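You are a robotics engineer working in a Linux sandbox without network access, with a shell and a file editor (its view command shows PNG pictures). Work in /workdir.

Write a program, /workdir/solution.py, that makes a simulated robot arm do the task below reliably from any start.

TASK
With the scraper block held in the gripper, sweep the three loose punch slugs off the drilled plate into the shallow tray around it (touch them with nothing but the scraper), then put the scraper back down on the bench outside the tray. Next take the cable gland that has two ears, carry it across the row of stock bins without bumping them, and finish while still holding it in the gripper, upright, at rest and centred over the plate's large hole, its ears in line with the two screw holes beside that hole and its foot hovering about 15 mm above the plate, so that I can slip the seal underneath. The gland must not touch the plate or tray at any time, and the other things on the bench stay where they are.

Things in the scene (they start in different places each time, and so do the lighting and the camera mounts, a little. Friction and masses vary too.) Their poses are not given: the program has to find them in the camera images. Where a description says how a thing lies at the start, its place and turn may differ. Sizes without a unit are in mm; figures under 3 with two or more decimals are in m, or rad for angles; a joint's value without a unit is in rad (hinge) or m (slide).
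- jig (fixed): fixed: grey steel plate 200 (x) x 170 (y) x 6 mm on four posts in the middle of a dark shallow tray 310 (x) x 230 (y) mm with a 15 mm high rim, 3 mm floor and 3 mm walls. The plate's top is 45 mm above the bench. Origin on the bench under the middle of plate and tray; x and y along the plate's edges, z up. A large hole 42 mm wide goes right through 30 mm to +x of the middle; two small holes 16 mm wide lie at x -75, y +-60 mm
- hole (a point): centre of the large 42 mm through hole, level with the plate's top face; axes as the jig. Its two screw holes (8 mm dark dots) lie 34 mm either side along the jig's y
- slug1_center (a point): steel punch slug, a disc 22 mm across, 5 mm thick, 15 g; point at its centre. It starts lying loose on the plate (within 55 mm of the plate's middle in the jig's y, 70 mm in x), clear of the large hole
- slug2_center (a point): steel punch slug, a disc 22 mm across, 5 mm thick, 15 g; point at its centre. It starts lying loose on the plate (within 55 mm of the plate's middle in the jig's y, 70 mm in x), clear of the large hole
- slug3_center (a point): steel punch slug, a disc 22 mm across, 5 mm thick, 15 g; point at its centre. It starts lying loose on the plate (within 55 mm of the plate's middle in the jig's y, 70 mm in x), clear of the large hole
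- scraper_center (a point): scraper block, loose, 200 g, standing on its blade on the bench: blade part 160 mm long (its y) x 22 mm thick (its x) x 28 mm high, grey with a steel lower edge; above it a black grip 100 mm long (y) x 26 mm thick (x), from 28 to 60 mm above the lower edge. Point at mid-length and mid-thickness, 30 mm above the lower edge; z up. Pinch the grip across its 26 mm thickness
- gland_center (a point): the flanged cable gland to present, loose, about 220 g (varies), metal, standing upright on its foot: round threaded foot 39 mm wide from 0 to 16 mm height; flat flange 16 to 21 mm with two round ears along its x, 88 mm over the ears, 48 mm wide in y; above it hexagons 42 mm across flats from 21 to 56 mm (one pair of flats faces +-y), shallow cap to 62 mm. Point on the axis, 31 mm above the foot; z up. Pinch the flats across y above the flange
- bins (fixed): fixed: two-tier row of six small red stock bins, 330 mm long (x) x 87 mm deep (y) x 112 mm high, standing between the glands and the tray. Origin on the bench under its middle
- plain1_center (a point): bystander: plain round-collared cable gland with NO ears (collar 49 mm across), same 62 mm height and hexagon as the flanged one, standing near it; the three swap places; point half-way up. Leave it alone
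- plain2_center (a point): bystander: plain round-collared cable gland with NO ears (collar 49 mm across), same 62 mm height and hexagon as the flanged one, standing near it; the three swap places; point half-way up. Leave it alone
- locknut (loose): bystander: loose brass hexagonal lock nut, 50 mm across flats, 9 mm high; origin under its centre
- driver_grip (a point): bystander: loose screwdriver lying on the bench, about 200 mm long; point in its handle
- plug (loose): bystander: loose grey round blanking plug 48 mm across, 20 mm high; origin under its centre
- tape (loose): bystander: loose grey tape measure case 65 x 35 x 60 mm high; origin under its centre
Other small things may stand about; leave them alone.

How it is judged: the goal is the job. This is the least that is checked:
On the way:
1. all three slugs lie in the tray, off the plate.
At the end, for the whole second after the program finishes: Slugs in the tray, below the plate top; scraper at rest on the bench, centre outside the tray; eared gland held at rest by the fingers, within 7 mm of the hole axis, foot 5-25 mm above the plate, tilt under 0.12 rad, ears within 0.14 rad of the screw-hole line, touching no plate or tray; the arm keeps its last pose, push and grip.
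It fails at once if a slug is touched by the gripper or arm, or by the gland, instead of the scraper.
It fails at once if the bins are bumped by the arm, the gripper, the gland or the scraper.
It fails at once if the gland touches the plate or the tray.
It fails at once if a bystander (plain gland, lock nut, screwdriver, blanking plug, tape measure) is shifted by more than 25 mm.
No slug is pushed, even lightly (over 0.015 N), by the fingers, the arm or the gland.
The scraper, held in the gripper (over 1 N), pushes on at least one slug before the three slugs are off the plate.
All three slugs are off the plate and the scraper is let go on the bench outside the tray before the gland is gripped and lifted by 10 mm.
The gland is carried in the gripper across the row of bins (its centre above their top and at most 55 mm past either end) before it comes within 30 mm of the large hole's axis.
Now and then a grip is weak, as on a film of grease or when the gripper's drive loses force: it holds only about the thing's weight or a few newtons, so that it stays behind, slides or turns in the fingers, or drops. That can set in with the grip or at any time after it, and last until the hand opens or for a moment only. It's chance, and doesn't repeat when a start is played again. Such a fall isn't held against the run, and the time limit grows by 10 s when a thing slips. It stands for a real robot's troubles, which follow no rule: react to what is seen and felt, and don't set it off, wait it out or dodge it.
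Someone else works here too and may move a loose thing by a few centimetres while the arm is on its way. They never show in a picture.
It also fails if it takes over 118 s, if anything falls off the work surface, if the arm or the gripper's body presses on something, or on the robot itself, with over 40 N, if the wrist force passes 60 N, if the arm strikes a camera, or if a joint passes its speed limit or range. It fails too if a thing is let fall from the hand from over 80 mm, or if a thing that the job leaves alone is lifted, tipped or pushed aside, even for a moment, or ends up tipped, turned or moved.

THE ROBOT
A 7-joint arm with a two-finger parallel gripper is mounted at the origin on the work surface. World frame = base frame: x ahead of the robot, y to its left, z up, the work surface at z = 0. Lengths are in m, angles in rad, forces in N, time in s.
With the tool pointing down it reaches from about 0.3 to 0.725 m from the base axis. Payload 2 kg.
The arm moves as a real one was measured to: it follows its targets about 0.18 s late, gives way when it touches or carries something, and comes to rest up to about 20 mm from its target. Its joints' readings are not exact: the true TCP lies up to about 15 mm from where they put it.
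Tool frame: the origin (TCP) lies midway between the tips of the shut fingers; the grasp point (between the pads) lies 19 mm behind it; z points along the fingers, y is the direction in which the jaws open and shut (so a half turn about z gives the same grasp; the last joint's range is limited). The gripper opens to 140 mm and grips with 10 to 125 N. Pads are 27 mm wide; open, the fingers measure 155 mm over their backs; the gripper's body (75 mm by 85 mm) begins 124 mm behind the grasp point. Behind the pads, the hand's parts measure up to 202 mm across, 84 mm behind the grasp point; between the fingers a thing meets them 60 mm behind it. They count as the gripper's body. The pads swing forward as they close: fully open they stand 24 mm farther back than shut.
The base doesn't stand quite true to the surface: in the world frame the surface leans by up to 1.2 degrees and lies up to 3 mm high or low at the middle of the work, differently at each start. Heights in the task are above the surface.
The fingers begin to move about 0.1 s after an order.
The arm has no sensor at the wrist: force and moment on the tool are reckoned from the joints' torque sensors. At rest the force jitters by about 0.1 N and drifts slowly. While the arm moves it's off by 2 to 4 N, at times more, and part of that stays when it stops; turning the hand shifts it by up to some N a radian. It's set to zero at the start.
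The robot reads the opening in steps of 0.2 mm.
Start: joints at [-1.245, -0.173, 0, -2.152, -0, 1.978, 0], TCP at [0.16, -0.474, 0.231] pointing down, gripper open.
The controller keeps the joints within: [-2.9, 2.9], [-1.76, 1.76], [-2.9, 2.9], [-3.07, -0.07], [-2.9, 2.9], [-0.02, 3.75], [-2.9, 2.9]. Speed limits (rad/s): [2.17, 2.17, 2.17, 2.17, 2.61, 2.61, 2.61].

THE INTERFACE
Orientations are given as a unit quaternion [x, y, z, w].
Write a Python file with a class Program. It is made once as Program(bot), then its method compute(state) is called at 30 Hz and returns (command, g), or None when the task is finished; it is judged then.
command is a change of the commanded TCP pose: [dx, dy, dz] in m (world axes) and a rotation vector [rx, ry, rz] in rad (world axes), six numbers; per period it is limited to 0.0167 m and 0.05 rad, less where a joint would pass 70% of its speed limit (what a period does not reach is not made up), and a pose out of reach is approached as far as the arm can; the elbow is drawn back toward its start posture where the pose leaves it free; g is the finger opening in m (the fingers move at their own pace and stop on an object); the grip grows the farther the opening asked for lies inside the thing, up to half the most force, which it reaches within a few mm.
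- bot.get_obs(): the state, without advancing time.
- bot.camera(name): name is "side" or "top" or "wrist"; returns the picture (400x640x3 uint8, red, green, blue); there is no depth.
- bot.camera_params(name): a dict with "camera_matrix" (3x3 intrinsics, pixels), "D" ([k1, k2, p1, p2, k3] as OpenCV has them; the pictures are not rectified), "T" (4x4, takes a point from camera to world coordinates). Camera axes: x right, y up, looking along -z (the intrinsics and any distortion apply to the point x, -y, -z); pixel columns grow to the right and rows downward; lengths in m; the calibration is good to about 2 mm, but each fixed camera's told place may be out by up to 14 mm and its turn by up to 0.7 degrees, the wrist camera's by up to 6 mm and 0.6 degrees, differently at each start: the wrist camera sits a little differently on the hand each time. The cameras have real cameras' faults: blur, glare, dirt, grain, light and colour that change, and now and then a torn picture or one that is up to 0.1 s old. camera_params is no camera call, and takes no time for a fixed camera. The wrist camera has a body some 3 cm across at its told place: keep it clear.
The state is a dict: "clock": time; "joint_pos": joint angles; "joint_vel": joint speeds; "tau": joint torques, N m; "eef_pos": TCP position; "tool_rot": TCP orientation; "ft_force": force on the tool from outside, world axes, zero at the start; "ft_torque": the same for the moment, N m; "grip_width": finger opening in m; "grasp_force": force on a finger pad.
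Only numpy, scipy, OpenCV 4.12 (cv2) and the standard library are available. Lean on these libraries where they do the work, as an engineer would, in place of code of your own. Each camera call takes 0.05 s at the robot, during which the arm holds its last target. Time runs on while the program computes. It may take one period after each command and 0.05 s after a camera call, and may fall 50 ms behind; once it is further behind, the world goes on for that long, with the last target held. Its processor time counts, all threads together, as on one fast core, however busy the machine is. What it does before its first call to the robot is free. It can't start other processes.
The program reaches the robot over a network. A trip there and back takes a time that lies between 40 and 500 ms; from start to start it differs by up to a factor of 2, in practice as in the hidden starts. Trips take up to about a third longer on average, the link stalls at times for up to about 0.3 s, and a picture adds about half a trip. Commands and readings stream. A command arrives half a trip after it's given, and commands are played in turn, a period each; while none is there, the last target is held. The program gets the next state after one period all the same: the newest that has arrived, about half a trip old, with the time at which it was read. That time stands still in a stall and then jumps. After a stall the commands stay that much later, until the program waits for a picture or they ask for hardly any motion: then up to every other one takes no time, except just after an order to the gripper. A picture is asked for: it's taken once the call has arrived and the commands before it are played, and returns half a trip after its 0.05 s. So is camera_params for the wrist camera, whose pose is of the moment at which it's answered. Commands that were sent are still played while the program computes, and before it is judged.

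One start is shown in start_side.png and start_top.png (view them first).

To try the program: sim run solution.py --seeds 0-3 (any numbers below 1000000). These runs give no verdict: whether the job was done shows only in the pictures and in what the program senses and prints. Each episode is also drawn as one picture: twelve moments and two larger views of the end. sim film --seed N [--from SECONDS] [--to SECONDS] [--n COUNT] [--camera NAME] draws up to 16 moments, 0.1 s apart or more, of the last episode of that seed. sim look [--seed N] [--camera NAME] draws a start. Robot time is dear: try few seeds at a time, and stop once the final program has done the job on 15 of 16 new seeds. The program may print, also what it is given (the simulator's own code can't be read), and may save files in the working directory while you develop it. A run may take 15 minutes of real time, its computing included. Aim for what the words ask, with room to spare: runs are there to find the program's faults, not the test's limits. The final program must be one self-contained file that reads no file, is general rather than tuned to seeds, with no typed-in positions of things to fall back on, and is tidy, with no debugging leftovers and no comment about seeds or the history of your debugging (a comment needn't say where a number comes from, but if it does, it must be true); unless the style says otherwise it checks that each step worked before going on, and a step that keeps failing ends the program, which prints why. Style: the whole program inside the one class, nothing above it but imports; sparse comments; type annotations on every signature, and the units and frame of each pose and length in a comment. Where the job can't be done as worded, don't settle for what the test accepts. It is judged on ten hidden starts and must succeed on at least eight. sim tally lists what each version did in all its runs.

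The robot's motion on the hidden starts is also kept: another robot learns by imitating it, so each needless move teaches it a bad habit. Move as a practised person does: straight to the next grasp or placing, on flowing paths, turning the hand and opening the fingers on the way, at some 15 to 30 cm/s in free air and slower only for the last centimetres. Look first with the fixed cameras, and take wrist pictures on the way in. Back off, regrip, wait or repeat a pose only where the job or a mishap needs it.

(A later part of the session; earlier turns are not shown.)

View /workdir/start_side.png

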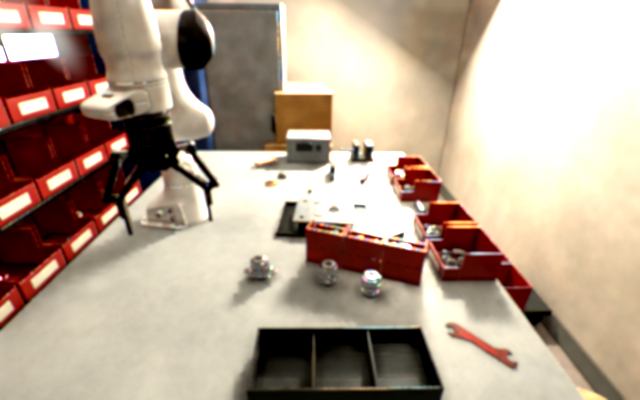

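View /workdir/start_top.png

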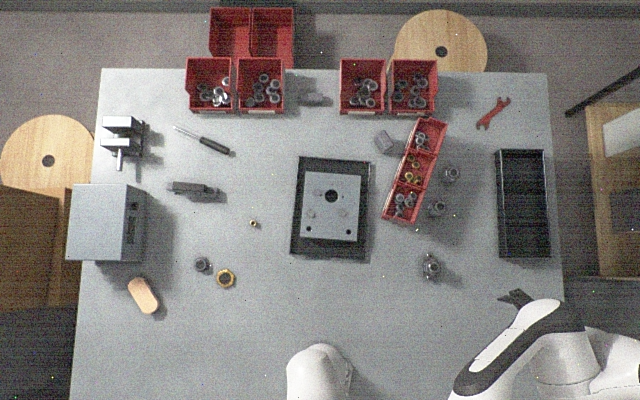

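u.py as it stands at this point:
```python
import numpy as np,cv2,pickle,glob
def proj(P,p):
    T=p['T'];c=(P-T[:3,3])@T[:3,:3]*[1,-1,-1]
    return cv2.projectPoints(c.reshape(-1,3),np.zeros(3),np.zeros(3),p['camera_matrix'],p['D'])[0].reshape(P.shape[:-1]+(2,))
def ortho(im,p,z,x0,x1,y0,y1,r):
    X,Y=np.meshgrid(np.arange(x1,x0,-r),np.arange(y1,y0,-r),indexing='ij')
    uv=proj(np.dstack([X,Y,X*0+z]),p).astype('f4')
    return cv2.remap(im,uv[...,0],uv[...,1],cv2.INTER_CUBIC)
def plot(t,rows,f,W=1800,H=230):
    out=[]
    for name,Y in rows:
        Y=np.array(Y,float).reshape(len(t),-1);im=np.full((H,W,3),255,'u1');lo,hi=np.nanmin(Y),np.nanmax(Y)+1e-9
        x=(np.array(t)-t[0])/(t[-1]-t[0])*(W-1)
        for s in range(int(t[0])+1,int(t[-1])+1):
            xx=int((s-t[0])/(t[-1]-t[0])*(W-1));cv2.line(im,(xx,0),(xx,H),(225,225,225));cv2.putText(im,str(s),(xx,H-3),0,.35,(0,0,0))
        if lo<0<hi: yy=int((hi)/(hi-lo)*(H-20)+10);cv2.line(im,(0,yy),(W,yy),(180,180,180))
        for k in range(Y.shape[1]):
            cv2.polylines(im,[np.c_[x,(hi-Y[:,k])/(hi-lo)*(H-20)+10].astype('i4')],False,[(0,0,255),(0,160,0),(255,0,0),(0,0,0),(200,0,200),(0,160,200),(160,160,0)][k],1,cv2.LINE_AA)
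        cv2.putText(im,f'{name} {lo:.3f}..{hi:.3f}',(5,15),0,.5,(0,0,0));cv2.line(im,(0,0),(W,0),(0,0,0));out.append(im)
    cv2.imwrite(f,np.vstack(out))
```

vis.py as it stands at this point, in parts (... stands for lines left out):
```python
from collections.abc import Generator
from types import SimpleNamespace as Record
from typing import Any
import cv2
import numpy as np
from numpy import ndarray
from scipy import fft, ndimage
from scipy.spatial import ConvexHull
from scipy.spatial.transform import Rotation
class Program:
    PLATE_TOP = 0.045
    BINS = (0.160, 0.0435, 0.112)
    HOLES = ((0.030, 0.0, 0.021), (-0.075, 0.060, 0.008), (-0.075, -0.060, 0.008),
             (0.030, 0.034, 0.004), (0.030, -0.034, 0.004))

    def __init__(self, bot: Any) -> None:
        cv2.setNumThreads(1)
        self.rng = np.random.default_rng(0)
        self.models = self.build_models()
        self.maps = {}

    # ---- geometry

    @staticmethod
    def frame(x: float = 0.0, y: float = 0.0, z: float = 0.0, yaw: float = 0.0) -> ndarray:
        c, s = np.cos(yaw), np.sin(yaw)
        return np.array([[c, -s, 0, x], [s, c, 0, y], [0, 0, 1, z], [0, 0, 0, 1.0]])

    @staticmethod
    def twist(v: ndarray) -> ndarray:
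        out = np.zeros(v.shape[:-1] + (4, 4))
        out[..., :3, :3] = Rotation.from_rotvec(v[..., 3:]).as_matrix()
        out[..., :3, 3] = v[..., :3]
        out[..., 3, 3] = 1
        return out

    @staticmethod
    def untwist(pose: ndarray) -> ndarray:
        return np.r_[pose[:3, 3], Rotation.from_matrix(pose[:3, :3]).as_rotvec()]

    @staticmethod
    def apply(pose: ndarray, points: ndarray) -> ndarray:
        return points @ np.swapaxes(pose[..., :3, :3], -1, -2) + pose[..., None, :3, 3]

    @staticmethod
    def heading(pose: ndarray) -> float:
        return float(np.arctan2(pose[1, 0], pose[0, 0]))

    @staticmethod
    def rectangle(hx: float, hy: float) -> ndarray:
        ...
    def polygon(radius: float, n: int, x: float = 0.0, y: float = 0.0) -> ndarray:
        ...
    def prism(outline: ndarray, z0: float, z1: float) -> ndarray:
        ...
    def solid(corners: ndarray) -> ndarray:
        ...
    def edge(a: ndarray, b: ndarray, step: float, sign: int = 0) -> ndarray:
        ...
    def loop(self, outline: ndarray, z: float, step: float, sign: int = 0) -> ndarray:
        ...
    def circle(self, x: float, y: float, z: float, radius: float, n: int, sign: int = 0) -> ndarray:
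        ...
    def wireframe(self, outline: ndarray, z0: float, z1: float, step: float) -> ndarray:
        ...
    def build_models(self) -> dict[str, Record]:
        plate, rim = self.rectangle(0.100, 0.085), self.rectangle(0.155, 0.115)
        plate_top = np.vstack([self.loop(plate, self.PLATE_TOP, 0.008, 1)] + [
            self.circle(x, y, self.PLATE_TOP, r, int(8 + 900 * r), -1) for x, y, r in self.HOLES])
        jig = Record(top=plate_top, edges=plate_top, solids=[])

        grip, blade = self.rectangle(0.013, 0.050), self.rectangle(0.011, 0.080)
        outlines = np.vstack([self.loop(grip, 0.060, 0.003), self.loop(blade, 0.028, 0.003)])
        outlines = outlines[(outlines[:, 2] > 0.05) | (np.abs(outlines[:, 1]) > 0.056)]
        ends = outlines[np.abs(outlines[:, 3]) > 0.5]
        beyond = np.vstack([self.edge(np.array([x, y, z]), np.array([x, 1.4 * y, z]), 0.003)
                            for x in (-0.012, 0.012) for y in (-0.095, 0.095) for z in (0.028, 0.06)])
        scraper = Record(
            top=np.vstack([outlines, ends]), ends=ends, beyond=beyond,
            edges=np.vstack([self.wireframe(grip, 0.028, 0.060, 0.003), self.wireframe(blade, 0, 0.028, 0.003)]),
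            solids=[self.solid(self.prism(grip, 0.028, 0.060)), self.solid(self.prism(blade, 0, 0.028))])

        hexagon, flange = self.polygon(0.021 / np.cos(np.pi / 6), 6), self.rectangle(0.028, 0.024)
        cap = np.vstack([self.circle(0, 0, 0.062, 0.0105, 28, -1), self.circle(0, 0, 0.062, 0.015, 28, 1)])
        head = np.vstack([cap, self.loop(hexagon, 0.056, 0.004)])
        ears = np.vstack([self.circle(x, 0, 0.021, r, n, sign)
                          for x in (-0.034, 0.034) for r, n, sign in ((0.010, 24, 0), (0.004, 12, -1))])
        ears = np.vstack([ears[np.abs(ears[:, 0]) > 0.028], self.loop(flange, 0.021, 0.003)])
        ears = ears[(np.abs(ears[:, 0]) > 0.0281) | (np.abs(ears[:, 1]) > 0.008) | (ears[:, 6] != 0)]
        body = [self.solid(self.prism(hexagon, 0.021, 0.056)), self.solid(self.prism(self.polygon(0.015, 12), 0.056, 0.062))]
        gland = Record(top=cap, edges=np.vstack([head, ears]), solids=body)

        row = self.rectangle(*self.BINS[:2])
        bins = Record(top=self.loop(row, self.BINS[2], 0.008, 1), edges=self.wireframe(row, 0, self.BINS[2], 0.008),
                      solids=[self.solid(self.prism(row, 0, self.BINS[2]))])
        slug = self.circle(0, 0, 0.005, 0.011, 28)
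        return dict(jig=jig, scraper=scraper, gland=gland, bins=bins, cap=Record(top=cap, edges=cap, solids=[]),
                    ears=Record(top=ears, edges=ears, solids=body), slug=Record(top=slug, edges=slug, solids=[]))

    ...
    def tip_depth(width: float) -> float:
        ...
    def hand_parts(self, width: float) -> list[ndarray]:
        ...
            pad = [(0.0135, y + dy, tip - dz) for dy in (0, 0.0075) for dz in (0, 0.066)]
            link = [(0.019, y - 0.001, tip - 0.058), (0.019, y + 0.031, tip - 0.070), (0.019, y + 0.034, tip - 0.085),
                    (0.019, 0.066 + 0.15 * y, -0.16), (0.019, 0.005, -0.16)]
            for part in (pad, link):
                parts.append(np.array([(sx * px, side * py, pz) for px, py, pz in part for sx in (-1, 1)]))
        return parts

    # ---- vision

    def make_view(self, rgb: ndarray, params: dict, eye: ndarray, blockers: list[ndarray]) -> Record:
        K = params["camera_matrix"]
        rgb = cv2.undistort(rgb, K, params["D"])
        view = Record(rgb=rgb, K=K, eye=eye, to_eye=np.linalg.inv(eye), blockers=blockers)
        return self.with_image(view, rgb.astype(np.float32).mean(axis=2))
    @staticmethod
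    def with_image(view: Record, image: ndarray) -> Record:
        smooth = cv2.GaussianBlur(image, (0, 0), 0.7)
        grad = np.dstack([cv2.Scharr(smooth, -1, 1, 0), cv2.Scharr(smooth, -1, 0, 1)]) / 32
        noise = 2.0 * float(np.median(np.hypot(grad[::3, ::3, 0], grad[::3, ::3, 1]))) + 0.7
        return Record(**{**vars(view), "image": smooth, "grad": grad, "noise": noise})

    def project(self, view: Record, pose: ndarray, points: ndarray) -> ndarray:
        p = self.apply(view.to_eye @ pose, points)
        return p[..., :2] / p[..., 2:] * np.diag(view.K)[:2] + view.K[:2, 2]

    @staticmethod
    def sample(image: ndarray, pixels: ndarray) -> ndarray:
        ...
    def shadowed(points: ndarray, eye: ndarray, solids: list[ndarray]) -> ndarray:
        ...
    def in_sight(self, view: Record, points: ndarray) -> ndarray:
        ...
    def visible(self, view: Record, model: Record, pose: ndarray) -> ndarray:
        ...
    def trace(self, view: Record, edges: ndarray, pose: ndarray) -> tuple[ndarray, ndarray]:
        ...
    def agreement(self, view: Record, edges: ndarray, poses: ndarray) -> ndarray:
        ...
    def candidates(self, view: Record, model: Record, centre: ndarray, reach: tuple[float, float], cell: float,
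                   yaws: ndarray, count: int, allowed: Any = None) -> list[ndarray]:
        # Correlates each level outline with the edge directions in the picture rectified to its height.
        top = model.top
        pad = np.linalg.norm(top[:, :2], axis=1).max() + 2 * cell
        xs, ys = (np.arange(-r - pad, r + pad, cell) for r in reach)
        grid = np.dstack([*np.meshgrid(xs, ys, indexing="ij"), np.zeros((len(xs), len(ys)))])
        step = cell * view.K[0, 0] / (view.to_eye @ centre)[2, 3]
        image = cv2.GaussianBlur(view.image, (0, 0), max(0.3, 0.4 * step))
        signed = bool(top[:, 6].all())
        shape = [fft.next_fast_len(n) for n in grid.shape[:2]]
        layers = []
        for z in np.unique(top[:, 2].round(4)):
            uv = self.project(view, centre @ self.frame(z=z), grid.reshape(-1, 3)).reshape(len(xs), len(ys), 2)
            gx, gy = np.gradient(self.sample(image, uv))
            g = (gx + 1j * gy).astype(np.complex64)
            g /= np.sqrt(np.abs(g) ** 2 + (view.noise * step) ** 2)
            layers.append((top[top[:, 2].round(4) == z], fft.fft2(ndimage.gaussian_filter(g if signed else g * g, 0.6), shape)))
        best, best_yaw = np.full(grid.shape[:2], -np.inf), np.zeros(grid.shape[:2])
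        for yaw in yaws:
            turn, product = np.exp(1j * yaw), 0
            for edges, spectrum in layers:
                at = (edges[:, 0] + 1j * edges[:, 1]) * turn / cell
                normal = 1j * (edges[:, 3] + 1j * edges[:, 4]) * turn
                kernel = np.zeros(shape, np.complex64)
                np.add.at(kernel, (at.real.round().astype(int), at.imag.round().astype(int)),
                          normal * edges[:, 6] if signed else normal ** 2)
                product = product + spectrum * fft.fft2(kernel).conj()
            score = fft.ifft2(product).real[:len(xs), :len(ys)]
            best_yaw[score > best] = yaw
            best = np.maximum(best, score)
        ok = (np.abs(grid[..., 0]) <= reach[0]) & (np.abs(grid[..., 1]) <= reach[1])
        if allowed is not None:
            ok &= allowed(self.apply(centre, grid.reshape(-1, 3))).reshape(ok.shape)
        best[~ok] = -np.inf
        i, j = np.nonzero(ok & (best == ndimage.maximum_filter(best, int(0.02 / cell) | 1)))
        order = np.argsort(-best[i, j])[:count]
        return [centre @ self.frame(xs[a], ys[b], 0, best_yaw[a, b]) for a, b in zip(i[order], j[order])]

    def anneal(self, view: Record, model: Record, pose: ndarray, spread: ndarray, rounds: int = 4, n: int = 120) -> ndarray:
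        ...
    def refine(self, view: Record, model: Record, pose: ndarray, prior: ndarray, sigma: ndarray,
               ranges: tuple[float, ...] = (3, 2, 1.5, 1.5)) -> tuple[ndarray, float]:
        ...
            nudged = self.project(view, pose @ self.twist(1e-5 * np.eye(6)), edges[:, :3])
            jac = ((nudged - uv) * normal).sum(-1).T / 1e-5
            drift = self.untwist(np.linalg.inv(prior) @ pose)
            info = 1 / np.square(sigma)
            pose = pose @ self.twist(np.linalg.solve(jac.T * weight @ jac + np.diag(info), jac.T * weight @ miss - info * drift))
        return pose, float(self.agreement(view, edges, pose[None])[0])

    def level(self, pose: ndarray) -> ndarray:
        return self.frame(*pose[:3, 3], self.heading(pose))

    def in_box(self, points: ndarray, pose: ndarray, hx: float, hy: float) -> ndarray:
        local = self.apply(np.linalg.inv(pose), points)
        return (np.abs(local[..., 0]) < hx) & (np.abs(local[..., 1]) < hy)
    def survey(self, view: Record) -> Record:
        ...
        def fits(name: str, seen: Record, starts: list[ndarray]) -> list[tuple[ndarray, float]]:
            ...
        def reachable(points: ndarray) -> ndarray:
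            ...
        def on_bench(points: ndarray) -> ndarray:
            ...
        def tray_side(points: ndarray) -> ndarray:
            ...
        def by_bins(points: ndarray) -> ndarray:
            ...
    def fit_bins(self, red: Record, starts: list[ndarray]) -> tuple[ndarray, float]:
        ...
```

```bash
cd /workdir; cat > solution.py <<'E'
from collections import deque
from collections.abc import Callable, Generator
from types import SimpleNamespace as Record
from typing import Any

import cv2
import numpy as np
from numpy import ndarray
from scipy import fft, ndimage
from scipy.spatial import ConvexHull
from scipy.spatial.transform import Rotation


class Program:
    """Sweeps the slugs off the plate with the scraper, then holds the eared gland over the large hole.

    Units: m, rad, s, N. "World" is the base frame as the joint readings give it.
    A pose is a 4x4 matrix, thing to world unless noted; a thing's origin is under its middle, z up.
    A stance is a TCP pose in the world: [x, y, z, tilt about x, tilt about y, yaw], fingers down at zero tilt.
    A twist, spread or sigma is [x, y, z, rx, ry, rz] in the thing's own frame.
    """

    Steps = Generator[ndarray, None, Any]

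    class Failed(Exception):
        pass

    class Slipped(Exception):
        pass

    class Blocked(Exception):
        pass

    DT = 1 / 30  # s
    FAST, SLOW, SWEEP, ACCEL = 0.28, 0.07, 0.10, 0.7  # m/s, m/s, m/s, m/s^2
    DOWN = np.diag([1.0, -1, -1, 1])  # half turn about x
    PLATE = (0.100, 0.085, 0.045)  # m, jig frame: half length, half width, top
    HOLES = ((0.030, 0.0, 0.021), (-0.075, 0.060, 0.008), (-0.075, -0.060, 0.008),
             (0.030, 0.034, 0.004), (0.030, -0.034, 0.004))  # m, jig frame: x, y, radius
    BINS = (0.165, 0.0435, 0.112)  # m, bins frame: half length, half depth, top
    WIDTH = {"scraper": 0.026, "gland": 0.042}  # m, between the pads
    OPENING = {"scraper": 0.062, "gland": 0.066}  # m, between the pads on the way in
    TIP_HEIGHT = {"scraper": 0.030, "gland": 0.026}  # m, TCP above the thing's underside when gripped
    HOVER = 0.015  # m, gland's foot above the plate

    def __init__(self, bot: Any) -> None:
        cv2.setNumThreads(1)
        self.bot = bot
        self.rng = np.random.default_rng(0)
        self.models = self.build_models()
        self.opening = 0.14  # m
        self.held = None
        self.in_hand = np.eye(4)  # held thing to tool
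        self.trips = []  # s
        self.forces = deque(maxlen=5)
        self.script = self.job()

    def compute(self, state: dict) -> tuple[ndarray, float] | None:
        self.state = state
        try:
            return next(self.script), self.opening
        except StopIteration:
            print("Done: the gland hovers over the large hole.")
        except (self.Failed, self.Blocked, self.Slipped) as reason:
            print(f"Stopped: {reason}.")
        return None

    # The job

    def job(self) -> Steps:
        self.want = self.stance(self.tool(), 0.0)
        self.sent, self.bias = self.want.copy(), np.zeros(6)
        self.history = deque([self.sent] * 60, maxlen=60)
        self.read_at = -1.0
        self.look_around()
        yield from self.clear_plate()
        yield from self.present_gland()

    def look_around(self) -> None:
        self.wrist_params = self.bot.camera_params("wrist")
        self.mount = np.linalg.inv(self.tool()) @ self.wrist_params["T"] @ self.DOWN  # wrist camera to tool
        self.top_params = self.bot.camera_params("top")
        self.top_eye = self.top_params["T"] @ self.DOWN
        for _ in range(4):
            if self.calibrate_wrist():
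                break
        else:
            raise self.Failed("the wrist camera does not show the fingertips")
        for _ in range(4):
            if self.survey(self.top_view()):
                return
        raise self.Failed("the top camera does not show the jig, bins, scraper and glands")

    def clear_plate(self) -> Steps:
        yield from self.take_scraper()
        yield from self.sweep_slugs()
        yield from self.put_down(self.home)

    def take_scraper(self) -> Steps:
        for _ in range(6):
            if not self.scrapers:
                break
            guess = self.scrapers[0]
            yaw = self.pick_yaw(self.heading(guess) + np.pi / 2, guess, self.sweep_yaw(), self.jig)
            yield from self.travel(np.r_[guess[:2, 3], 0.115, 0, 0, yaw], 0.17, self.OPENING["scraper"])
            view = yield from self.wrist_view()
            pose = self.find_scraper(view, guess)
            if pose is None:
                self.scrapers.pop(0)
                continue
            self.scrapers[0] = pose
            yaw = self.nearest(self.heading(pose) + np.pi / 2, yaw, np.pi)
            if (yield from self.grasp("scraper", pose, yaw)):
                self.home = self.tool() @ self.in_hand
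                self.home_stance = self.stance(self.tool(), yaw)
                return
        raise self.Failed("could not find and grip the scraper")

    def sweep_yaw(self) -> float:
        # The blade lies along the jig's y, with the wrist camera on the side away from the scraper's place.
        side = np.sign((np.linalg.inv(self.jig) @ self.scrapers[0])[1, 3])
        return self.nearest(self.heading(self.jig) + side * np.pi / 2, self.azimuth(self.jig), 2 * np.pi)

    def blade_at(self, x: float, back: float, height: float) -> ndarray:
        # Stance with the blade at the jig's x, back toward the scraper's place and height above the plate.
        side = np.sign(np.sin(self.sweep_yaw() - self.heading(self.jig)))
        blade = self.jig @ self.frame(x, side * back, self.PLATE[2] + height)
        options = [self.stance(blade @ self.frame(yaw=a) @ np.linalg.inv(self.in_hand), self.sweep_yaw()) for a in (0, np.pi)]
        return min(options, key=lambda s: abs(s[5] - self.sweep_yaw()))

    def sweep_slugs(self) -> Steps:
        edge, direction = self.PLATE[0], -1
        self.jig[2, 3] = self.home[2, 3]
        yield from self.travel(self.blade_at(edge, 0.04, 0.045), 0.125)
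        slugs = yield from self.inspect_plate()
        self.place_top_finds()
        for _ in range(4):
            start = self.blade_at(-direction * edge, 0, -0.006)
            over = self.blade_at(-direction * edge, 0, 0.02)
            near_end, end = (self.blade_at(direction * x, 0, -0.006) for x in (edge - 0.035, edge - 0.003))
            yield from self.move([(over, self.FAST, 0.015), (start, self.SLOW, 0)], press=True)
            yield from self.move([(near_end, self.SWEEP, 0), (end, 0.05, 0)], press=True)
            yield from self.pause(0.1, press=True)
            yield from self.move([(self.blade_at(direction * (edge - 0.008), 0, 0.03), self.FAST, 0.02),
                                  (self.blade_at(direction * (edge - 0.03), 0.06, 0.06), self.FAST, 0)])
            slugs = yield from self.inspect_plate()
            if not slugs:
                return
            direction = 1 if np.mean([s[0] for s in slugs]) > 0 else -1
            print(f"{len(slugs)} slug(s) still on the plate: sweeping again.")
        raise self.Failed("slugs stay on the plate")

    def inspect_plate(self) -> Steps:
        view = yield from self.locate_work()
        return self.find_slugs(view)

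    def locate_work(self) -> Steps:
        for _ in range(4):
            view = yield from self.wrist_view()
            if self.find_held(view) and self.find_jig(view):
                return view
        raise self.Failed(f"the wrist camera does not show both the plate and the {self.held}")

    def put_down(self, place: ndarray) -> Steps:
        target = self.stance(place @ np.linalg.inv(self.in_hand), self.home_stance[5])
        yield from self.travel(self.raised(target, 0.015), target[2] + 0.085, finish=[(self.raised(target, -0.003), self.SLOW, 0)])
        yield from self.pause(0.25, press=True)
        yield from self.release()

    def present_gland(self) -> Steps:
        yield from self.take_gland()
        yield from self.cross_bins()
        yield from self.hover()

    def take_gland(self) -> Steps:
        for _ in range(6):
            if not self.glands:
                break
            guess = self.glands[0]
            look = np.r_[guess[:2, 3], self.jig[2, 3] + 0.14, 0, 0, self.gland_yaw(guess)]
            yield from self.travel(look, look[2] + 0.035, self.OPENING["gland"])
            view = yield from self.wrist_view()
            pose = self.find_gland(view, guess)
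            if pose is None:
                self.glands.append(self.glands.pop(0))
                continue
            if np.linalg.norm(pose[:2, 3] - look[:2]) > 0.06:
                continue
            if (yield from self.grasp("gland", pose, self.gland_yaw(pose))):
                return
        raise self.Failed("could not find and grip the eared gland")

    def gland_yaw(self, pose: ndarray) -> float:
        # The flats across y, unless only another pair leaves the hand room.
        turns = np.array([0, np.pi / 3, -np.pi / 3])
        room = np.array([self.clearance(pose @ self.frame(yaw=a)) for a in turns])
        turn = turns[0 if room[0] > 0.010 else np.argmax(room)]
        return self.pick_yaw(self.heading(pose) + turn, pose, self.heading(self.jig) + np.pi / 2 + turn, self.jig, True)

    def clearance(self, pose: ndarray) -> float:
        # m, level distance from the open fingers, gripping at the pose, to the bins and the other glands.
        hand = pose @ self.frame(z=self.TIP_HEIGHT["gland"]) @ self.DOWN
        pads, links = (self.apply(hand, np.vstack(self.hand_parts(self.OPENING["gland"])[k::2])) for k in (0, 1))
        points = np.vstack([pads, links[links[:, 2] - pose[2, 3] < self.BINS[2] + 0.02]])
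        room = [np.linalg.norm(pads[:, :2] - other[:2, 3], axis=1).min() - 0.025 for other in self.glands[1:]]
        return min([self.bins_gap(points).min(), *room])

    def bins_gap(self, points: ndarray) -> ndarray:
        beyond = np.abs(self.apply(np.linalg.inv(self.bins), points)[:, :2]) - self.BINS[:2]
        return np.linalg.norm(beyond.clip(0), axis=1) + beyond.max(1).clip(None, 0)

    def gland_at(self, height: float, yaw: float) -> ndarray:
        # Stance with the gland's foot at a height above the large hole, ears along the jig's y, yaw near the given one.
        foot = self.jig @ self.frame(self.HOLES[0][0], 0, self.PLATE[2] + height)
        options = [self.stance(foot @ self.frame(yaw=a) @ np.linalg.inv(self.in_hand), self.azimuth(self.jig))
                   for a in (np.pi / 2, -np.pi / 2)]
        return min(options, key=lambda s: abs(s[5] - yaw) + 10 * (abs(s[5] - self.azimuth(self.jig)) > 2.65))

    def cross_bins(self) -> Steps:
        start = self.want.copy()
        end = self.gland_at(0.05, start[5] + self.azimuth(self.jig) - np.arctan2(start[1], start[0]))
        cruise = self.jig[2, 3] + self.BINS[2] + self.TIP_HEIGHT["gland"] + 0.05
        a, b = self.apply(np.linalg.inv(self.bins), np.array([start[:3], end[:3]]))[:, :2]
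        away = a - a.clip(-np.array(self.BINS[:2]), self.BINS[:2])
        gap = np.linalg.norm(away)
        shy = np.r_[self.bins[:2, :2] @ away / gap * np.clip(0.07 - gap, 0, 0.015), np.zeros(4)]
        route = [(self.raised(start, 0.012), 0.12, 0.005), (self.raised(start + shy, 0.06), self.FAST, 0.02),
                 (self.raised(start + shy, cruise - start[2]), self.FAST, 0.045)]
        across = a[1] * b[1] < 0
        along = a[0] + (b[0] - a[0]) * a[1] / (a[1] - b[1]) if across else a[0]
        if abs(along) > self.BINS[0] - 0.02 or not across:
            via = [np.clip(along, 0.03 - self.BINS[0], self.BINS[0] - 0.03), 0 if across else -np.sign(b[1]) * 0.04, 0]
            via = self.apply(self.bins, np.array([via]))[0]
            share = np.linalg.norm(via[:2] - start[:2])
            share /= share + np.linalg.norm(via[:2] - end[:2])
            route.append((np.r_[via[:2], cruise, start[3:] + share * (end[3:] - start[3:])], self.FAST, 0.04))
        last = route[-1][0]
        top = self.raised(end, cruise - end[2])
        spare = np.clip(self.bins_gap(end[None, :3])[0] - 0.11, 0, 0.06)
        top[:2] += spare * (last[:2] - end[:2]) / np.linalg.norm(last[:2] - end[:2])
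        yield from self.move(route + [(top, self.FAST, 0.045), (end, 0.2, 0)])

    def hover(self) -> Steps:
        for _ in range(8):
            yield from self.locate_work()
            target = self.gland_at(self.HOVER, self.want[5])
            error = target - self.want
            if np.linalg.norm(error[:2]) < 0.003 and abs(error[2]) < 0.0035 and np.linalg.norm(error[3:]) < 0.05:
                return
            yield from self.move([(target, 0.1, 0)])
            yield from self.settle(0.0015, 1.5)
        raise self.Failed("the gland does not settle over the hole")

    # Gripping

    def grasp(self, name: str, pose: ndarray, yaw: float) -> Steps:
        target = np.r_[pose[:2, 3], pose[2, 3] + self.TIP_HEIGHT[name], 0, 0, yaw]
        above = self.raised(target, max(0.055, self.want[2] - target[2] - 0.025))
        try:
            yield from self.move([(above, 0.2, 0.02), (self.raised(target, 0.03), 0.2, 0), (target, self.SLOW, 0)], guard=12)
        except self.Blocked:
            print(f"The fingers met something on the way to the {name}: looking again.")
            yield from self.move([(above, 0.2, 0)])
            return False
        yield from self.pause(0.1)
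        if np.linalg.norm(self.error()[:2]) > 0.004:
            yield from self.settle(0.003, 1.5)
        for _ in range(45):
            self.opening = max(self.opening - 0.005, self.WIDTH[name] - 0.02)
            yield from self.step(self.want)
            if self.state["grasp_force"] > 25:
                break
        if self.state["grasp_force"] > 25 and abs(self.state["grip_width"] - self.WIDTH[name]) < 0.004:
            self.held = name
            self.in_hand = self.squeezed(np.linalg.inv(self.tool()) @ pose)
            return True
        print(f"The grip on the {name} is not firm: taking it again.")
        self.opening = self.OPENING[name]
        yield from self.pause(0.3)
        yield from self.move([(above, 0.2, 0)])
        return False

    def squeezed(self, in_hand: ndarray) -> ndarray:
        # The pads centre the thing and turn its faces parallel to them.
        upright = self.DOWN @ in_hand
        return self.DOWN @ self.frame(upright[0, 3], 0, upright[2, 3], self.nearest(0, self.heading(upright), np.pi / 6))

    def release(self) -> Steps:
        name, self.held = self.held, None
        self.opening = self.OPENING[name]
        for _ in range(45):
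            yield from self.step(self.want, press=True)
            if self.state["grip_width"] > self.WIDTH[name] + 0.004:
                return
        raise self.Failed("the gripper does not open")

    # Motion

    def tool(self) -> ndarray:
        pose = np.eye(4)
        pose[:3, :3] = Rotation.from_quat(self.state["tool_rot"]).as_matrix()
        pose[:3, 3] = self.state["eef_pos"]
        return pose

    def stance(self, tool: ndarray, near_yaw: float) -> ndarray:
        up = tool @ self.DOWN
        axis = np.cross([0, 0, 1], up[:3, 2])
        tilt = axis / np.sinc(np.arccos(min(1.0, up[2, 2])) / np.pi)
        yaw = self.heading(Rotation.from_rotvec(-tilt).as_matrix() @ up[:3, :3])
        return np.r_[tool[:3, 3], tilt[:2], self.nearest(yaw, near_yaw, 2 * np.pi)]

    @staticmethod
    def attitude(stance: ndarray) -> Rotation:
        return Rotation.from_rotvec([stance[3], stance[4], 0]) * Rotation.from_rotvec([0, 0, stance[5]])

    @staticmethod
    def raised(stance: ndarray, height: float) -> ndarray:
        return stance + np.array([0, 0, height, 0, 0, 0])

    def error(self) -> ndarray:
        return self.stance(self.tool(), self.want[5]) - self.want

    def pick_yaw(self, line: float, at: ndarray, then: float, then_at: ndarray, either_way: bool = False) -> float:
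        # Of the two yaws along a line, the one that turns the last joint least now and for the next step.
        now = self.want[5] - np.arctan2(self.want[1], self.want[0])
        first = self.nearest(line - self.azimuth(at), 0, np.pi) + np.pi * np.array([-1, 0, 1])
        later = self.nearest(then - self.azimuth(then_at), 0, 2 * np.pi) + np.pi * np.array([-1, 0, 1] if either_way else [0])
        first, later = first[np.abs(first) < 2.5], later[np.abs(later) < 2.65]
        cost = 0.7 * np.abs(first - now) + np.abs(first[:, None] - later).min(1)
        return float(first[np.argmin(cost)] + self.azimuth(at))

    def lag(self) -> float:
        return float(np.median(self.trips)) + 0.22

    def step(self, want: ndarray, press: bool = False) -> Steps:
        # The arm's offset from its delayed targets is learnt as it goes and taken off the next ones.
        if self.state["clock"] > self.read_at:
            self.read_at = self.state["clock"]
            self.forces.append(self.state["ft_force"])
            age = min(round(self.lag() / self.DT), 45)
            past = np.array(self.history)[-age - 9:3 - age]
            past = np.linspace(past[:-1], past[1:], 6).reshape(-1, 6)
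            offsets = self.stance(self.tool(), past[-1, 5]) - past
            offset = offsets[np.argmin(np.linalg.norm((offsets - self.bias) * [1, 1, 1, 0.2, 0.2, 0.2], axis=1))]
            gain = 0.12 / (1 + np.linalg.norm((past[-1] - past[0])[[0, 1, 2, 5]] * [1, 1, 1, 0.2]) / 0.03)
            self.bias += gain * (offset - self.bias).clip(-0.02, 0.02) * ([1, 1, 0, 0, 0, 1] if press else 1)
        sent = want - self.bias
        command = np.r_[sent[:3] - self.sent[:3], (self.attitude(sent) * self.attitude(self.sent).inv()).as_rotvec()]
        self.want, self.sent = want, sent
        self.history.append(sent)
        yield command
        if self.held and self.state["grip_width"] < self.WIDTH[self.held] - 0.008:
            raise self.Slipped(f"the {self.held} slipped out of the fingers")

    def pause(self, seconds: float, press: bool = False) -> Steps:
        for _ in range(round(seconds / self.DT)):
            yield from self.step(self.want, press)

    def settle(self, tolerance: float, timeout: float) -> Steps:
        for _ in range(round(timeout / self.DT)):
            if np.linalg.norm(self.error()[:3]) < tolerance:
                return
            yield from self.step(self.want)

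    def move(self, route: list[tuple[ndarray, float, float]], press: bool = False, guard: float = 30) -> Steps:
        # Route rows: stance, speed on the way to it (m/s), radius by which its corner is rounded (m).
        rest = np.median(self.forces, axis=0) if self.forces else np.zeros(3)
        for want in self.plan(route):
            yield from self.step(want, press)
            push = np.median(self.forces, axis=0) - rest
            if push[2] > guard or np.linalg.norm(push) > 35:
                self.want = self.want + self.error()
                raise self.Blocked("the hand met an obstacle")

    def plan(self, route: list[tuple[ndarray, float, float]]) -> ndarray:
        corners = [self.want] + [r[0] for r in route]
        path, limits = [corners[0][None]], [[0.0]]
        t = np.linspace(0, 1, 41)[1:, None]
        for k, (corner, speed, radius) in enumerate(route):
            after = corners[min(k + 2, len(route))]
            entry, leave = (corner + (other - corner) * min(0.5, radius / (np.linalg.norm((other - corner)[:3]) + 1e-9))
                            for other in (corners[k], after))
            path += [path[-1][-1] + t * (entry - path[-1][-1]), (1 - t) ** 2 * entry + 2 * t * (1 - t) * corner + t ** 2 * leave]
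            limits += [np.full(40, speed), np.full(40, min(speed, max(0.1, np.sqrt(1.2 * radius))) if radius else speed)]
        path, limits = np.vstack(path), np.concatenate(limits)
        d = np.diff(path, axis=0)
        last_joint = d[:, 5] - np.diff(np.arctan2(path[:, 1], path[:, 0]))
        ds = np.max([np.linalg.norm(d[:, :3], axis=1), 0.22 * np.linalg.norm(d[:, 3:], axis=1), 0.19 * np.abs(last_joint)], axis=0)
        s = np.r_[0, np.cumsum(ds + 1e-9)]
        grid = np.linspace(0, s[-1], 300)
        v2 = limits[np.searchsorted(s, grid).clip(0, len(s) - 1)] ** 2
        v2[[0, -1]] = 0
        speed = np.sqrt((v2 + 2 * self.ACCEL * np.abs(grid[:, None] - grid)).min(1))
        times = np.r_[0, np.cumsum(2 * np.diff(grid) / (speed[1:] + speed[:-1]))]
        progress = np.interp(np.arange(-4 * self.DT, times[-1] + 5 * self.DT, self.DT), times, grid)
        progress = np.convolve(progress, np.ones(5) / 5, "valid")[1:]
        return np.array([np.interp(progress, s, column) for column in path.T]).T

    def travel(self, target: ndarray, cruise: float, opening: float | None = None, finish: list | None = None) -> Steps:
        # Up, across at the cruise height (m, world z) and down, bending round the robot's base.
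        start = self.want.copy()
        if opening is not None:
            self.opening = opening
        span = target[:2] - start[:2]
        length = np.linalg.norm(span)
        route = []
        if length > 0.06:
            cruise = max(cruise, target[2])
            if start[2] < cruise - 0.02:
                route.append((self.raised(start, min(cruise - start[2], 0.085)), self.FAST, 0.04))
            first = route[0][0] if route else start
            arrival = self.raised(target, cruise - target[2])
            if not finish:
                arrival[:2] -= span / length * min(cruise - target[2], 0.25 * length)
            share = np.clip(-start[:2] @ span / length ** 2, 0.3, 0.7)
            middle = first + share * (arrival - first)
            middle[:2] *= max(1, 0.38 / np.linalg.norm(middle[:2]))
            middle[2] = max(middle[2], cruise)
            route += [(middle, self.FAST, 0.25), (arrival, self.FAST, 0.05)]
        elif target[2] > start[2] + 0.02:
            route.append((self.raised(start, 0.8 * (target[2] - start[2])), self.FAST, 0.015))
        yield from self.move(route + [(target, self.FAST, 0)] + (finish or []))

    # Pictures

    def picture(self, name: str) -> ndarray:
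        asked = self.bot.get_obs()["clock"]
        rgb = self.bot.camera(name)
        self.state = self.bot.get_obs()
        self.trips.append(min((self.state["clock"] - asked - 0.05) / 1.5, 0.7))
        return rgb

    def top_view(self) -> Record:
        return self.make_view(self.picture("top"), self.top_params, self.top_eye, [])

    def wrist_view(self) -> Steps:
        yield from self.pause(0.2)
        rgb = self.picture("wrist")
        tool = self.tool()
        self.want = self.stance(tool, self.want[5])
        self.bias = self.want - self.sent
        self.history.extend([self.sent] * 60)
        blockers = [self.solid(self.apply(tool, part)) for part in self.hand_parts(self.state["grip_width"])]
        return self.make_view(rgb, self.wrist_params, tool @ self.mount, blockers)

    def calibrate_wrist(self) -> bool:
        view = self.make_view(self.picture("wrist"), self.wrist_params, self.mount, [])
        y, z = self.state["grip_width"] / 2, self.tip_depth(self.state["grip_width"])  # m, tool frame
        outline = np.array([(0.0135, y, z - 0.04), (0.0135, y, z), (-0.0135, y, z), (-0.0135, y + 0.0075, z),
                            (-0.0135, y + 0.0075, z - 0.04)])
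        pads = Record(solids=[], edges=np.vstack([self.edge(a, b, 0.0015, -side) for side in (-1, 1)
                                                  for a, b in zip(outline[:-1] * (1, side, 1), outline[1:] * (1, side, 1))]))
        pose = self.anneal(view, pads, np.eye(4), np.array([0.004, 0.004, 0.003, 0, 0, 0]), 6, 250)
        pose, score = self.refine(view, pads, pose, np.eye(4), np.array([0.005, 0.005, 0.004, 0.005, 0.005, 0.005]))
        if score < 0.35 or np.linalg.norm(pose[:3, 3]) > 0.015:
            return False
        self.mount = np.linalg.inv(pose) @ self.mount
        return True

    # Finding things

    def survey(self, view: Record) -> bool:
        middle, reach = self.frame(0.51), (0.27, 0.50)  # m, world: the part of the bench the arm works on
        half_turn = np.arange(0, np.pi, np.pi / 36)

        def reachable(points: ndarray) -> ndarray:
            return np.abs(np.hypot(points[:, 0], points[:, 1]) - 0.54) < 0.28

        starts = self.candidates(view, self.models["jig"], middle, reach, 0.006, half_turn, 2, reachable)
        jig, jig_score = self.fit_flat(view, "jig", [p @ self.frame(yaw=a) for p in starts for a in (0, np.pi)])[0]
        red = self.redness(view)
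        bins, bins_score = self.fit_bins(red, self.candidates(red, self.models["bins"], middle, reach, 0.008, half_turn, 3, reachable))
        if jig_score < 0.6 or bins_score < 0.3:
            return False

        def by_bins(points: ndarray) -> ndarray:
            return (reachable(points) & ~self.in_box(points, jig, 0.16, 0.12) & ~self.in_box(points, bins, 0.175, 0.055)
                    & self.in_box(points, bins, 0.35, 0.42))

        def tray_side(points: ndarray) -> ndarray:
            across = self.apply(np.linalg.inv(bins), np.vstack([jig[:3, 3], points]))[:, 1]
            return ((across[1:] * np.sign(across[0]) > 0.06) & (np.hypot(points[:, 0], points[:, 1]) < 0.75)
                    & reachable(points) & ~self.in_box(points, jig, 0.18, 0.14))

        starts = self.candidates(view, self.models["scraper"], middle, reach, 0.003, half_turn, 10, tray_side)
        self.scrapers = self.rank_scrapers(view, self.fit_flat(view, "scraper", starts))
        caps = self.fit_flat(view, "cap", self.candidates(view, self.models["cap"], middle, reach, 0.002, np.zeros(1), 6, by_bins))
        glands = [self.fit_ears(view, cap) for cap, score in caps[:4] if score > 0.25]
        self.glands = [pose for pose, _ in sorted(glands, key=lambda g: -g[1])]
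        self.jig, self.top_jig, self.bins = jig, jig.copy(), bins
        return bool(self.scrapers and self.glands)

    def rank_scrapers(self, view: Record, fits: list[tuple[ndarray, float]]) -> list[ndarray]:
        # The scraper is grey, within reach, and its edges stop at its ends.
        model = self.models["scraper"]
        tint = view.rgb / (view.rgb.sum(2, keepdims=True, dtype=np.float32) + 30)
        tint = cv2.blur(tint[..., 0] - tint[..., 2], (5, 5))
        tint = np.abs(tint - np.median(tint))
        merit = []
        for pose, score in fits:
            ends, beyond = (self.agreement(view, edges, pose[None])[0] for edges in (model.ends, model.beyond))
            colour = self.sample(tint, self.project(view, pose[None], model.edges[:, :3])).mean()
            merit.append(score + 0.5 * (ends - max(0, beyond)) - 5 * colour - 6 * max(0, np.hypot(*pose[:2, 3]) - 0.71))
        ranked = []
        for k in np.argsort(merit)[::-1]:
            if all(np.linalg.norm(fits[k][0][:2, 3] - p[:2, 3]) > 0.05 for p in ranked):
                ranked.append(fits[k][0])
        return ranked

    def place_top_finds(self) -> None:
        # The jig, seen by both cameras, gives the top camera's error.
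        shift = self.level(self.jig) @ np.linalg.inv(self.level(self.top_jig))
        self.bins, self.glands = shift @ self.bins, [shift @ g for g in self.glands]
        self.top_eye, self.top_jig = shift @ self.top_eye, self.jig.copy()

    def fit_flat(self, view: Record, name: str, starts: list[ndarray]) -> list[tuple[ndarray, float]]:
        model = self.models[name]
        spread, sigma = np.array([0.002, 0.002, 0, 0, 0, 0.04]), np.array([0.02, 0.02, 1e-4, 1e-4, 1e-4, 0.2])
        fits = [self.refine(view, model, self.anneal(view, model, p, spread, 3, 50), p, sigma, (1.5, 1)) for p in starts]
        return sorted(fits, key=lambda f: -f[1])

    def fit_free(self, view: Record, name: str, start: ndarray, turn: float = 0.03) -> tuple[ndarray, float]:
        model = self.models[name]
        pose = self.anneal(view, model, start, np.array([0.002, 0.002, 0.008, 0, 0, turn]), 5, 150)
        return self.refine(view, model, pose, self.level(pose), np.array([0.02, 0.02, 0.02, 0.015, 0.015, 0.1]))

    def fit_ears(self, view: Record, cap: ndarray) -> tuple[ndarray, float]:
        ears = self.models["ears"]
        turns = [cap @ self.frame(yaw=a) for a in np.arange(0, np.pi, np.pi / 24)]
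        scores = np.array([self.agreement(view, self.visible(view, ears, p), p[None])[0] for p in turns])
        peaks = [k for k in np.argsort(-scores) if scores[k] >= max(scores[k - 1], scores[(k + 1) % len(turns)])]
        poses = [pose for pose, _ in self.fit_flat(view, "gland", [turns[k] for k in peaks[:3]])]
        return max(((p, self.agreement(view, self.visible(view, ears, p), p[None])[0]) for p in poses), key=lambda f: f[1])

    def fit_bins(self, red: Record, starts: list[ndarray]) -> tuple[ndarray, float]:
        corners = self.models["bins"].corners
        fits = []
        for pose in starts:
            hull = corners[ConvexHull(self.project(red, pose, corners)).vertices[::-1]]
            model = Record(solids=[], edges=np.vstack([self.edge(a, b, 0.008, 1) for a, b in zip(hull, np.roll(hull, -1, 0))]))
            start = self.anneal(red, model, pose, np.array([0.008, 0.012, 0, 0, 0, 0.04]))
            fits.append(self.refine(red, model, start, start, np.array([0.02, 0.02, 1e-4, 1e-4, 1e-4, 0.2])))
        return max(fits, key=lambda f: f[1])

    def find_scraper(self, view: Record, guess: ndarray) -> ndarray | None:
        starts = self.candidates(view, self.models["scraper"], self.level(guess), (0.09, 0.09), 0.0025, np.arange(-0.6, 0.61, 0.06), 4)
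        pose, score = max((self.fit_free(view, "scraper", p) for p in starts), key=lambda f: f[1])
        ends = self.agreement(view, self.models["scraper"].ends, pose[None])[0]
        return self.level(pose) if score > 0.25 and ends > 0.2 else None

    def find_gland(self, view: Record, guess: ndarray) -> ndarray | None:
        def outside_bins(points: ndarray) -> ndarray:
            return self.bins_gap(points) > 0

        starts = self.candidates(view, self.models["cap"], self.level(guess), (0.15, 0.15), 0.0015, np.zeros(1), 4, outside_bins)
        fits = []
        for cap, score in self.fit_flat(view, "cap", starts):
            if score > 0.3:
                pose, _ = self.fit_free(view, "gland", self.fit_ears(view, cap)[0], 0.06)
                fits.append((pose, self.agreement(view, self.visible(view, self.models["ears"], pose), pose[None])[0]))
        fits.sort(key=lambda f: -f[1])
        if not fits or fits[0][1] < 0.3:
            return None
        seen = [self.level(pose) for pose, _ in fits]
        shifts = [s[:2, 3] - g[:2, 3] for s in seen for g in self.glands if np.linalg.norm(s[:2, 3] - g[:2, 3]) < 0.018]
        shift = self.frame(*np.mean(shifts, axis=0)) if shifts else np.eye(4)
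        self.bins = shift @ self.bins
        self.glands = seen + [shift @ g for g in self.glands if all(np.linalg.norm(s[:2, 3] - g[:2, 3]) > 0.05 for s in seen)]
        return seen[0]

    def find_jig(self, view: Record) -> bool:
        tool = self.tool() @ self.in_hand
        view.blockers = view.blockers + [self.solid(self.apply(tool, part)) for part in self.models[self.held].bulk]
        start = self.candidates(view, self.models["jig"], self.jig, (0.05, 0.05), 0.003, np.arange(-0.06, 0.061, 0.03), 1)[0]
        pose, score = self.fit_free(view, "jig", start, 0.015)
        if score > 0.55:
            self.jig = pose
        return score > 0.55

    def find_held(self, view: Record) -> bool:
        model, tool = self.models[self.held], self.tool()
        across = np.abs(self.in_hand[1, :3])  # the pinch axis in the thing's frame
        free = np.sqrt(1 - across ** 2).round(2)
        expected = tool @ self.in_hand
        pose = self.anneal(view, model, expected, np.r_[0.0005 + 0.002 * free, 0.01 * across])
        pose, score = self.refine(view, model, pose, expected, np.r_[0.002 + 0.004 * free, 0.003 + 0.005 * across])
        if score > 0.25:
            self.in_hand = np.linalg.inv(tool) @ pose
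        return score > 0.25

    def find_slugs(self, view: Record) -> list[ndarray]:
        # m, jig frame: x and y of each slug on the plate.
        plate = self.jig @ self.frame(z=self.PLATE[2])
        starts = self.candidates(view, self.models["slug"], plate, self.PLATE[:2], 0.0015, np.zeros(1), 8)
        return [(np.linalg.inv(plate) @ pose)[:2, 3] for pose, score in self.fit_flat(view, "slug", starts)
                if score > 0.45 and len(self.visible(view, self.models["slug"], pose)) > 16]

E
python3 - <<'E'
v=open('/workdir/vis.py').read()
geo=v[v.index("    # ---- geometry"):v.index("    # ---- vision")]
vis=v[v.index("    # ---- vision"):v.index("    def level(")]
vis=vis.replace("    # ---- vision","    # Edge matching").replace("allowed: Any = None","allowed: Callable[[ndarray], ndarray] | None = None")
vis=vis.replace("    def project(",'''    def redness(self, view: Record) -> Record:
        r, g, b = cv2.split(cv2.GaussianBlur(view.rgb.astype(np.float32), (0, 0), 0.8))
        red = ((r - np.maximum(g, b)) / (r + 20)).clip(0.05, 0.3) * 400
        return self.with_image(view, cv2.morphologyEx(red, cv2.MORPH_CLOSE, np.ones((3, 3))))

    def project(''')
geo=geo.replace("    # ---- geometry","    # Geometry and shapes")
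geo=geo.replace("    @staticmethod\n    def rectangle",'''    @staticmethod
    def azimuth(pose: ndarray) -> float:
        return float(np.arctan2(pose[1, 3], pose[0, 3]))

    @staticmethod
    def nearest(angle: float, near: float, period: float) -> float:
        return angle + period * round((near - angle) / period)

    def level(self, pose: ndarray) -> ndarray:
        return self.frame(*pose[:3, 3], self.heading(pose))

    def in_box(self, points: ndarray, pose: ndarray, hx: float, hy: float) -> ndarray:
        return (np.abs(self.apply(np.linalg.inv(pose), points)[:, :2]) < (hx, hy)).all(1)

    @staticmethod
    def rectangle''')
geo=geo.replace("plate, rim = self.rectangle(0.100, 0.085), self.rectangle(0.155, 0.115)","# m, each in the thing's own frame.\n        plate = self.rectangle(*self.PLATE[:2])").replace("self.PLATE_TOP","self.PLATE[2]")
geo=geo.replace("ends=ends, beyond=beyond,","ends=ends, beyond=beyond,\n            bulk=[self.prism(grip, 0, 0.060), self.prism(self.rectangle(0.013, 0.082), 0, 0.028)],")
geo=geo.replace("edges=np.vstack([head, ears]), solids=body)","edges=np.vstack([head, ears]), solids=body,\n                       bulk=[self.prism(self.rectangle(0.030, 0.026), 0, 0.062), self.prism(self.rectangle(0.046, 0.012), 0.016, 0.021)])")
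a=geo.index("        row = self.rect");b=geo.index("        slug = self")
geo=geo[:a]+'''        row = self.rectangle(self.BINS[0] - 0.005, self.BINS[1])
        bins = Record(top=self.loop(row, self.BINS[2], 0.008, 1), corners=self.prism(row, 0, self.BINS[2]))
'''+geo[b:]
open('/workdir/solution.py','a').write(vis+geo.rstrip()+"\n")
E
cat > devtail.py <<'E'


import pickle as _pk, time as _tm, os as _os
_Base = Program
class Program(_Base):
    def __init__(s, bot):
        super().__init__(bot); s._log=[]; s._n=0
        s._dir='/workdir/d/run_%d_%d'%(_tm.time(),_os.getpid()); _os.makedirs(s._dir); print('DIR',s._dir)
        np.set_printoptions(precision=4,suppress=True,linewidth=200)
    def compute(s, st):
        try: r=super().compute(st)
        except Exception:
            import traceback; print(traceback.format_exc()); r=None
        s._log.append((st,s.want.copy(),s.sent.copy(),s.opening,s.held))
        if r is None or len(s._log)%30==0:
            with open(s._dir+'/log.pkl','ab') as f: _pk.dump(s._log,f)
            s._log=[]
        return r
    def picture(s,name):
        rgb=super().picture(name); s._n+=1
        keep={k:v for k,v in vars(s).items() if k not in('bot','script','models','_log','rng','history')}
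        _pk.dump((name,rgb,keep),open(s._dir+'/p%02d.pkl'%s._n,'wb'))
        return rgb
    def _p(s,*a): print('%.1f'%s.state['clock'],*a)
    def calibrate_wrist(s):
        m=s.mount; r=super().calibrate_wrist(); s._p('cal',r,s.untwist(m@np.linalg.inv(s.mount))); return r
    def refine(s,*a,**k):
        r=super().refine(*a,**k); s._sc=round(r[1],2); return r
    def find_scraper(s,v,g):
        r=super().find_scraper(v,g); s._p('scraper',None if r is None else (r[:3,3],s.untwist(np.linalg.inv(s.level(g))@r)[[0,1,5]],s.agreement(v,s.visible(v,s.models['scraper'],r),r[None])),'trips',np.round(s.trips,2)); return r
    def find_gland(s,v,g):
        r=super().find_gland(v,g); s._p('gland',None if r is None else (r[:3,3],s.untwist(np.linalg.inv(s.level(g))@r)[[0,1,5]],s.agreement(v,s.visible(v,s.models['ears'],r),r[None]),'room',[round(float(s.clearance(r@s.frame(yaw=a))),3) for a in (0,1.047,-1.047)])); return r
    def find_held(s,v):
        h=s.in_hand; r=super().find_held(v); s._p('held',r,s._sc,s.untwist(np.linalg.inv(h)@s.in_hand)); return r
    def find_jig(s,v):
        j=s.jig; r=super().find_jig(v); s._p('jig',r,s._sc,s.untwist(np.linalg.inv(j)@s.jig))
        if s.held=='gland': s._p('   FOOT',s.untwist(np.linalg.inv(s.jig@s.frame(.03,0,.045))@s.tool()@s.in_hand))
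        return r
    def find_slugs(s,v):
        r=super().find_slugs(v); s._p('slugs',r); return r
    def grasp(s,name,pose,yaw,*a):
        r=yield from super().grasp(name,pose,yaw,*a); s._p('grasp',name,r,'err',s.error(),'w %.4f F %.1f'%(s.state['grip_width'],s.state['grasp_force'])); return r
E
cat > go.sh <<'E'
cd /workdir; cat solution.py devtail.py ${2:-/dev/null} > dev.py; sim run dev.py --seeds $1 | tee last.txt; cat last.txt >> all.txt
E
cat > show.py <<'E'
import sys,re
from u import *
def rundir(seed):
    return re.findall(r'seed %s: .*?DIR (\S+)'%seed,open('all.txt').read(),re.S)[-1]
def log(d):
    L=[];f=open(d+'/log.pkl','rb')
    while True:
        try:L+=pickle.load(f)
        except EOFError:return L
if __name__=='__main__':
    d=rundir(sys.argv[1]);L=log(d)
    if len(sys.argv)>2:L=[l for l in L if float(sys.argv[2])<l[0]['clock']<float(sys.argv[3])]
    t=[l[0]['clock'] for l in L]
    plot(t,[('pos',[l[0]['eef_pos'] for l in L]),('z',[(l[0]['eef_pos'][2],l[1][2],l[2][2]) for l in L]),('bias',[(l[1]-l[2])[:3] for l in L]),('rbias',[(l[1]-l[2])[3:] for l in L]),('F',[l[0]['ft_force'] for l in L]),('g',[(l[0]['grip_width'],l[3],l[0]['grasp_force']/1000) for l in L])],'m2.png')
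    I=[pickle.load(open(f,'rb'))[1][...,::-1] for f in sorted(glob.glob(d+'/p*'))][:15]
    while len(I)%3:I.append(I[0]*0)
    cv2.imwrite('m.png',np.vstack([np.hstack(I[k:k+3]) for k in range(0,len(I),3)]))
E
cat > t4.py <<'E'
from u import *
import solution
from types import SimpleNamespace as R
for f in sorted(glob.glob('d/s_*')):
    d=pickle.load(open(f,'rb'))
    bot=R(camera=lambda n:d[n],camera_params=lambda n:d[n+'_p'],get_obs=lambda:d['st'])
    P=solution.Program(bot);print(P.compute(d['st']),P.mount,P.scrapers[0])
    for i in range(10):P.compute(d['st'])
E
python3 t4.py
```

```text
(array([ 1.15877364e-04,  1.92745593e-04, -1.49650760e-05, -9.21156287e-08,
       -1.97090899e-06,  6.39959789e-04]), 0.062) [[-1.46878571e-04  9.74097354e-01  2.26128997e-01 -8.00640747e-02]
 [-9.99998850e-01 -4.84337114e-04  1.43684845e-03  9.85419068e-03]
 [ 1.50915294e-03 -2.26128526e-01  9.74096305e-01 -2.20526572e-01]
 [ 0.00000000e+00  0.00000000e+00  0.00000000e+00  1.00000000e+00]] [[-9.66772274e-01 -2.55639141e-01 -2.37240858e-07  6.08871352e-01]
 [ 2.55639141e-01 -9.66772274e-01  3.82975620e-08  3.70507858e-01]
 [-2.39148239e-07 -2.36230281e-08  1.00000000e+00 -4.07941079e-09]
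 [ 0.00000000e+00  0.00000000e+00  0.00000000e+00  1.00000000e+00]]
(array([ 1.04037904e-04,  1.81483701e-04, -1.65868746e-05, -1.65696120e-07,
       -1.99782141e-06,  6.41247090e-04]), 0.062) [[-0.0013457   0.97395642  0.22673129 -0.07872714]
 [-0.99999616 -0.00185993  0.00205437  0.00419068]
 [ 0.00242257 -0.22672766  0.97395518 -0.22107389]
 [ 0.          0.          0.          1.        ]] [[-8.75688672e-01 -4.82876123e-01  5.89231885e-07  3.32820574e-01]
 [ 4.82876123e-01 -8.75688672e-01 -3.51529814e-07  3.09325256e-01]
 [ 6.85729041e-07 -2.33046675e-08  1.00000000e+00 -1.60549337e-07]
 [ 0.00000000e+00  0.00000000e+00  0.00000000e+00  1.00000000e+00]]
```

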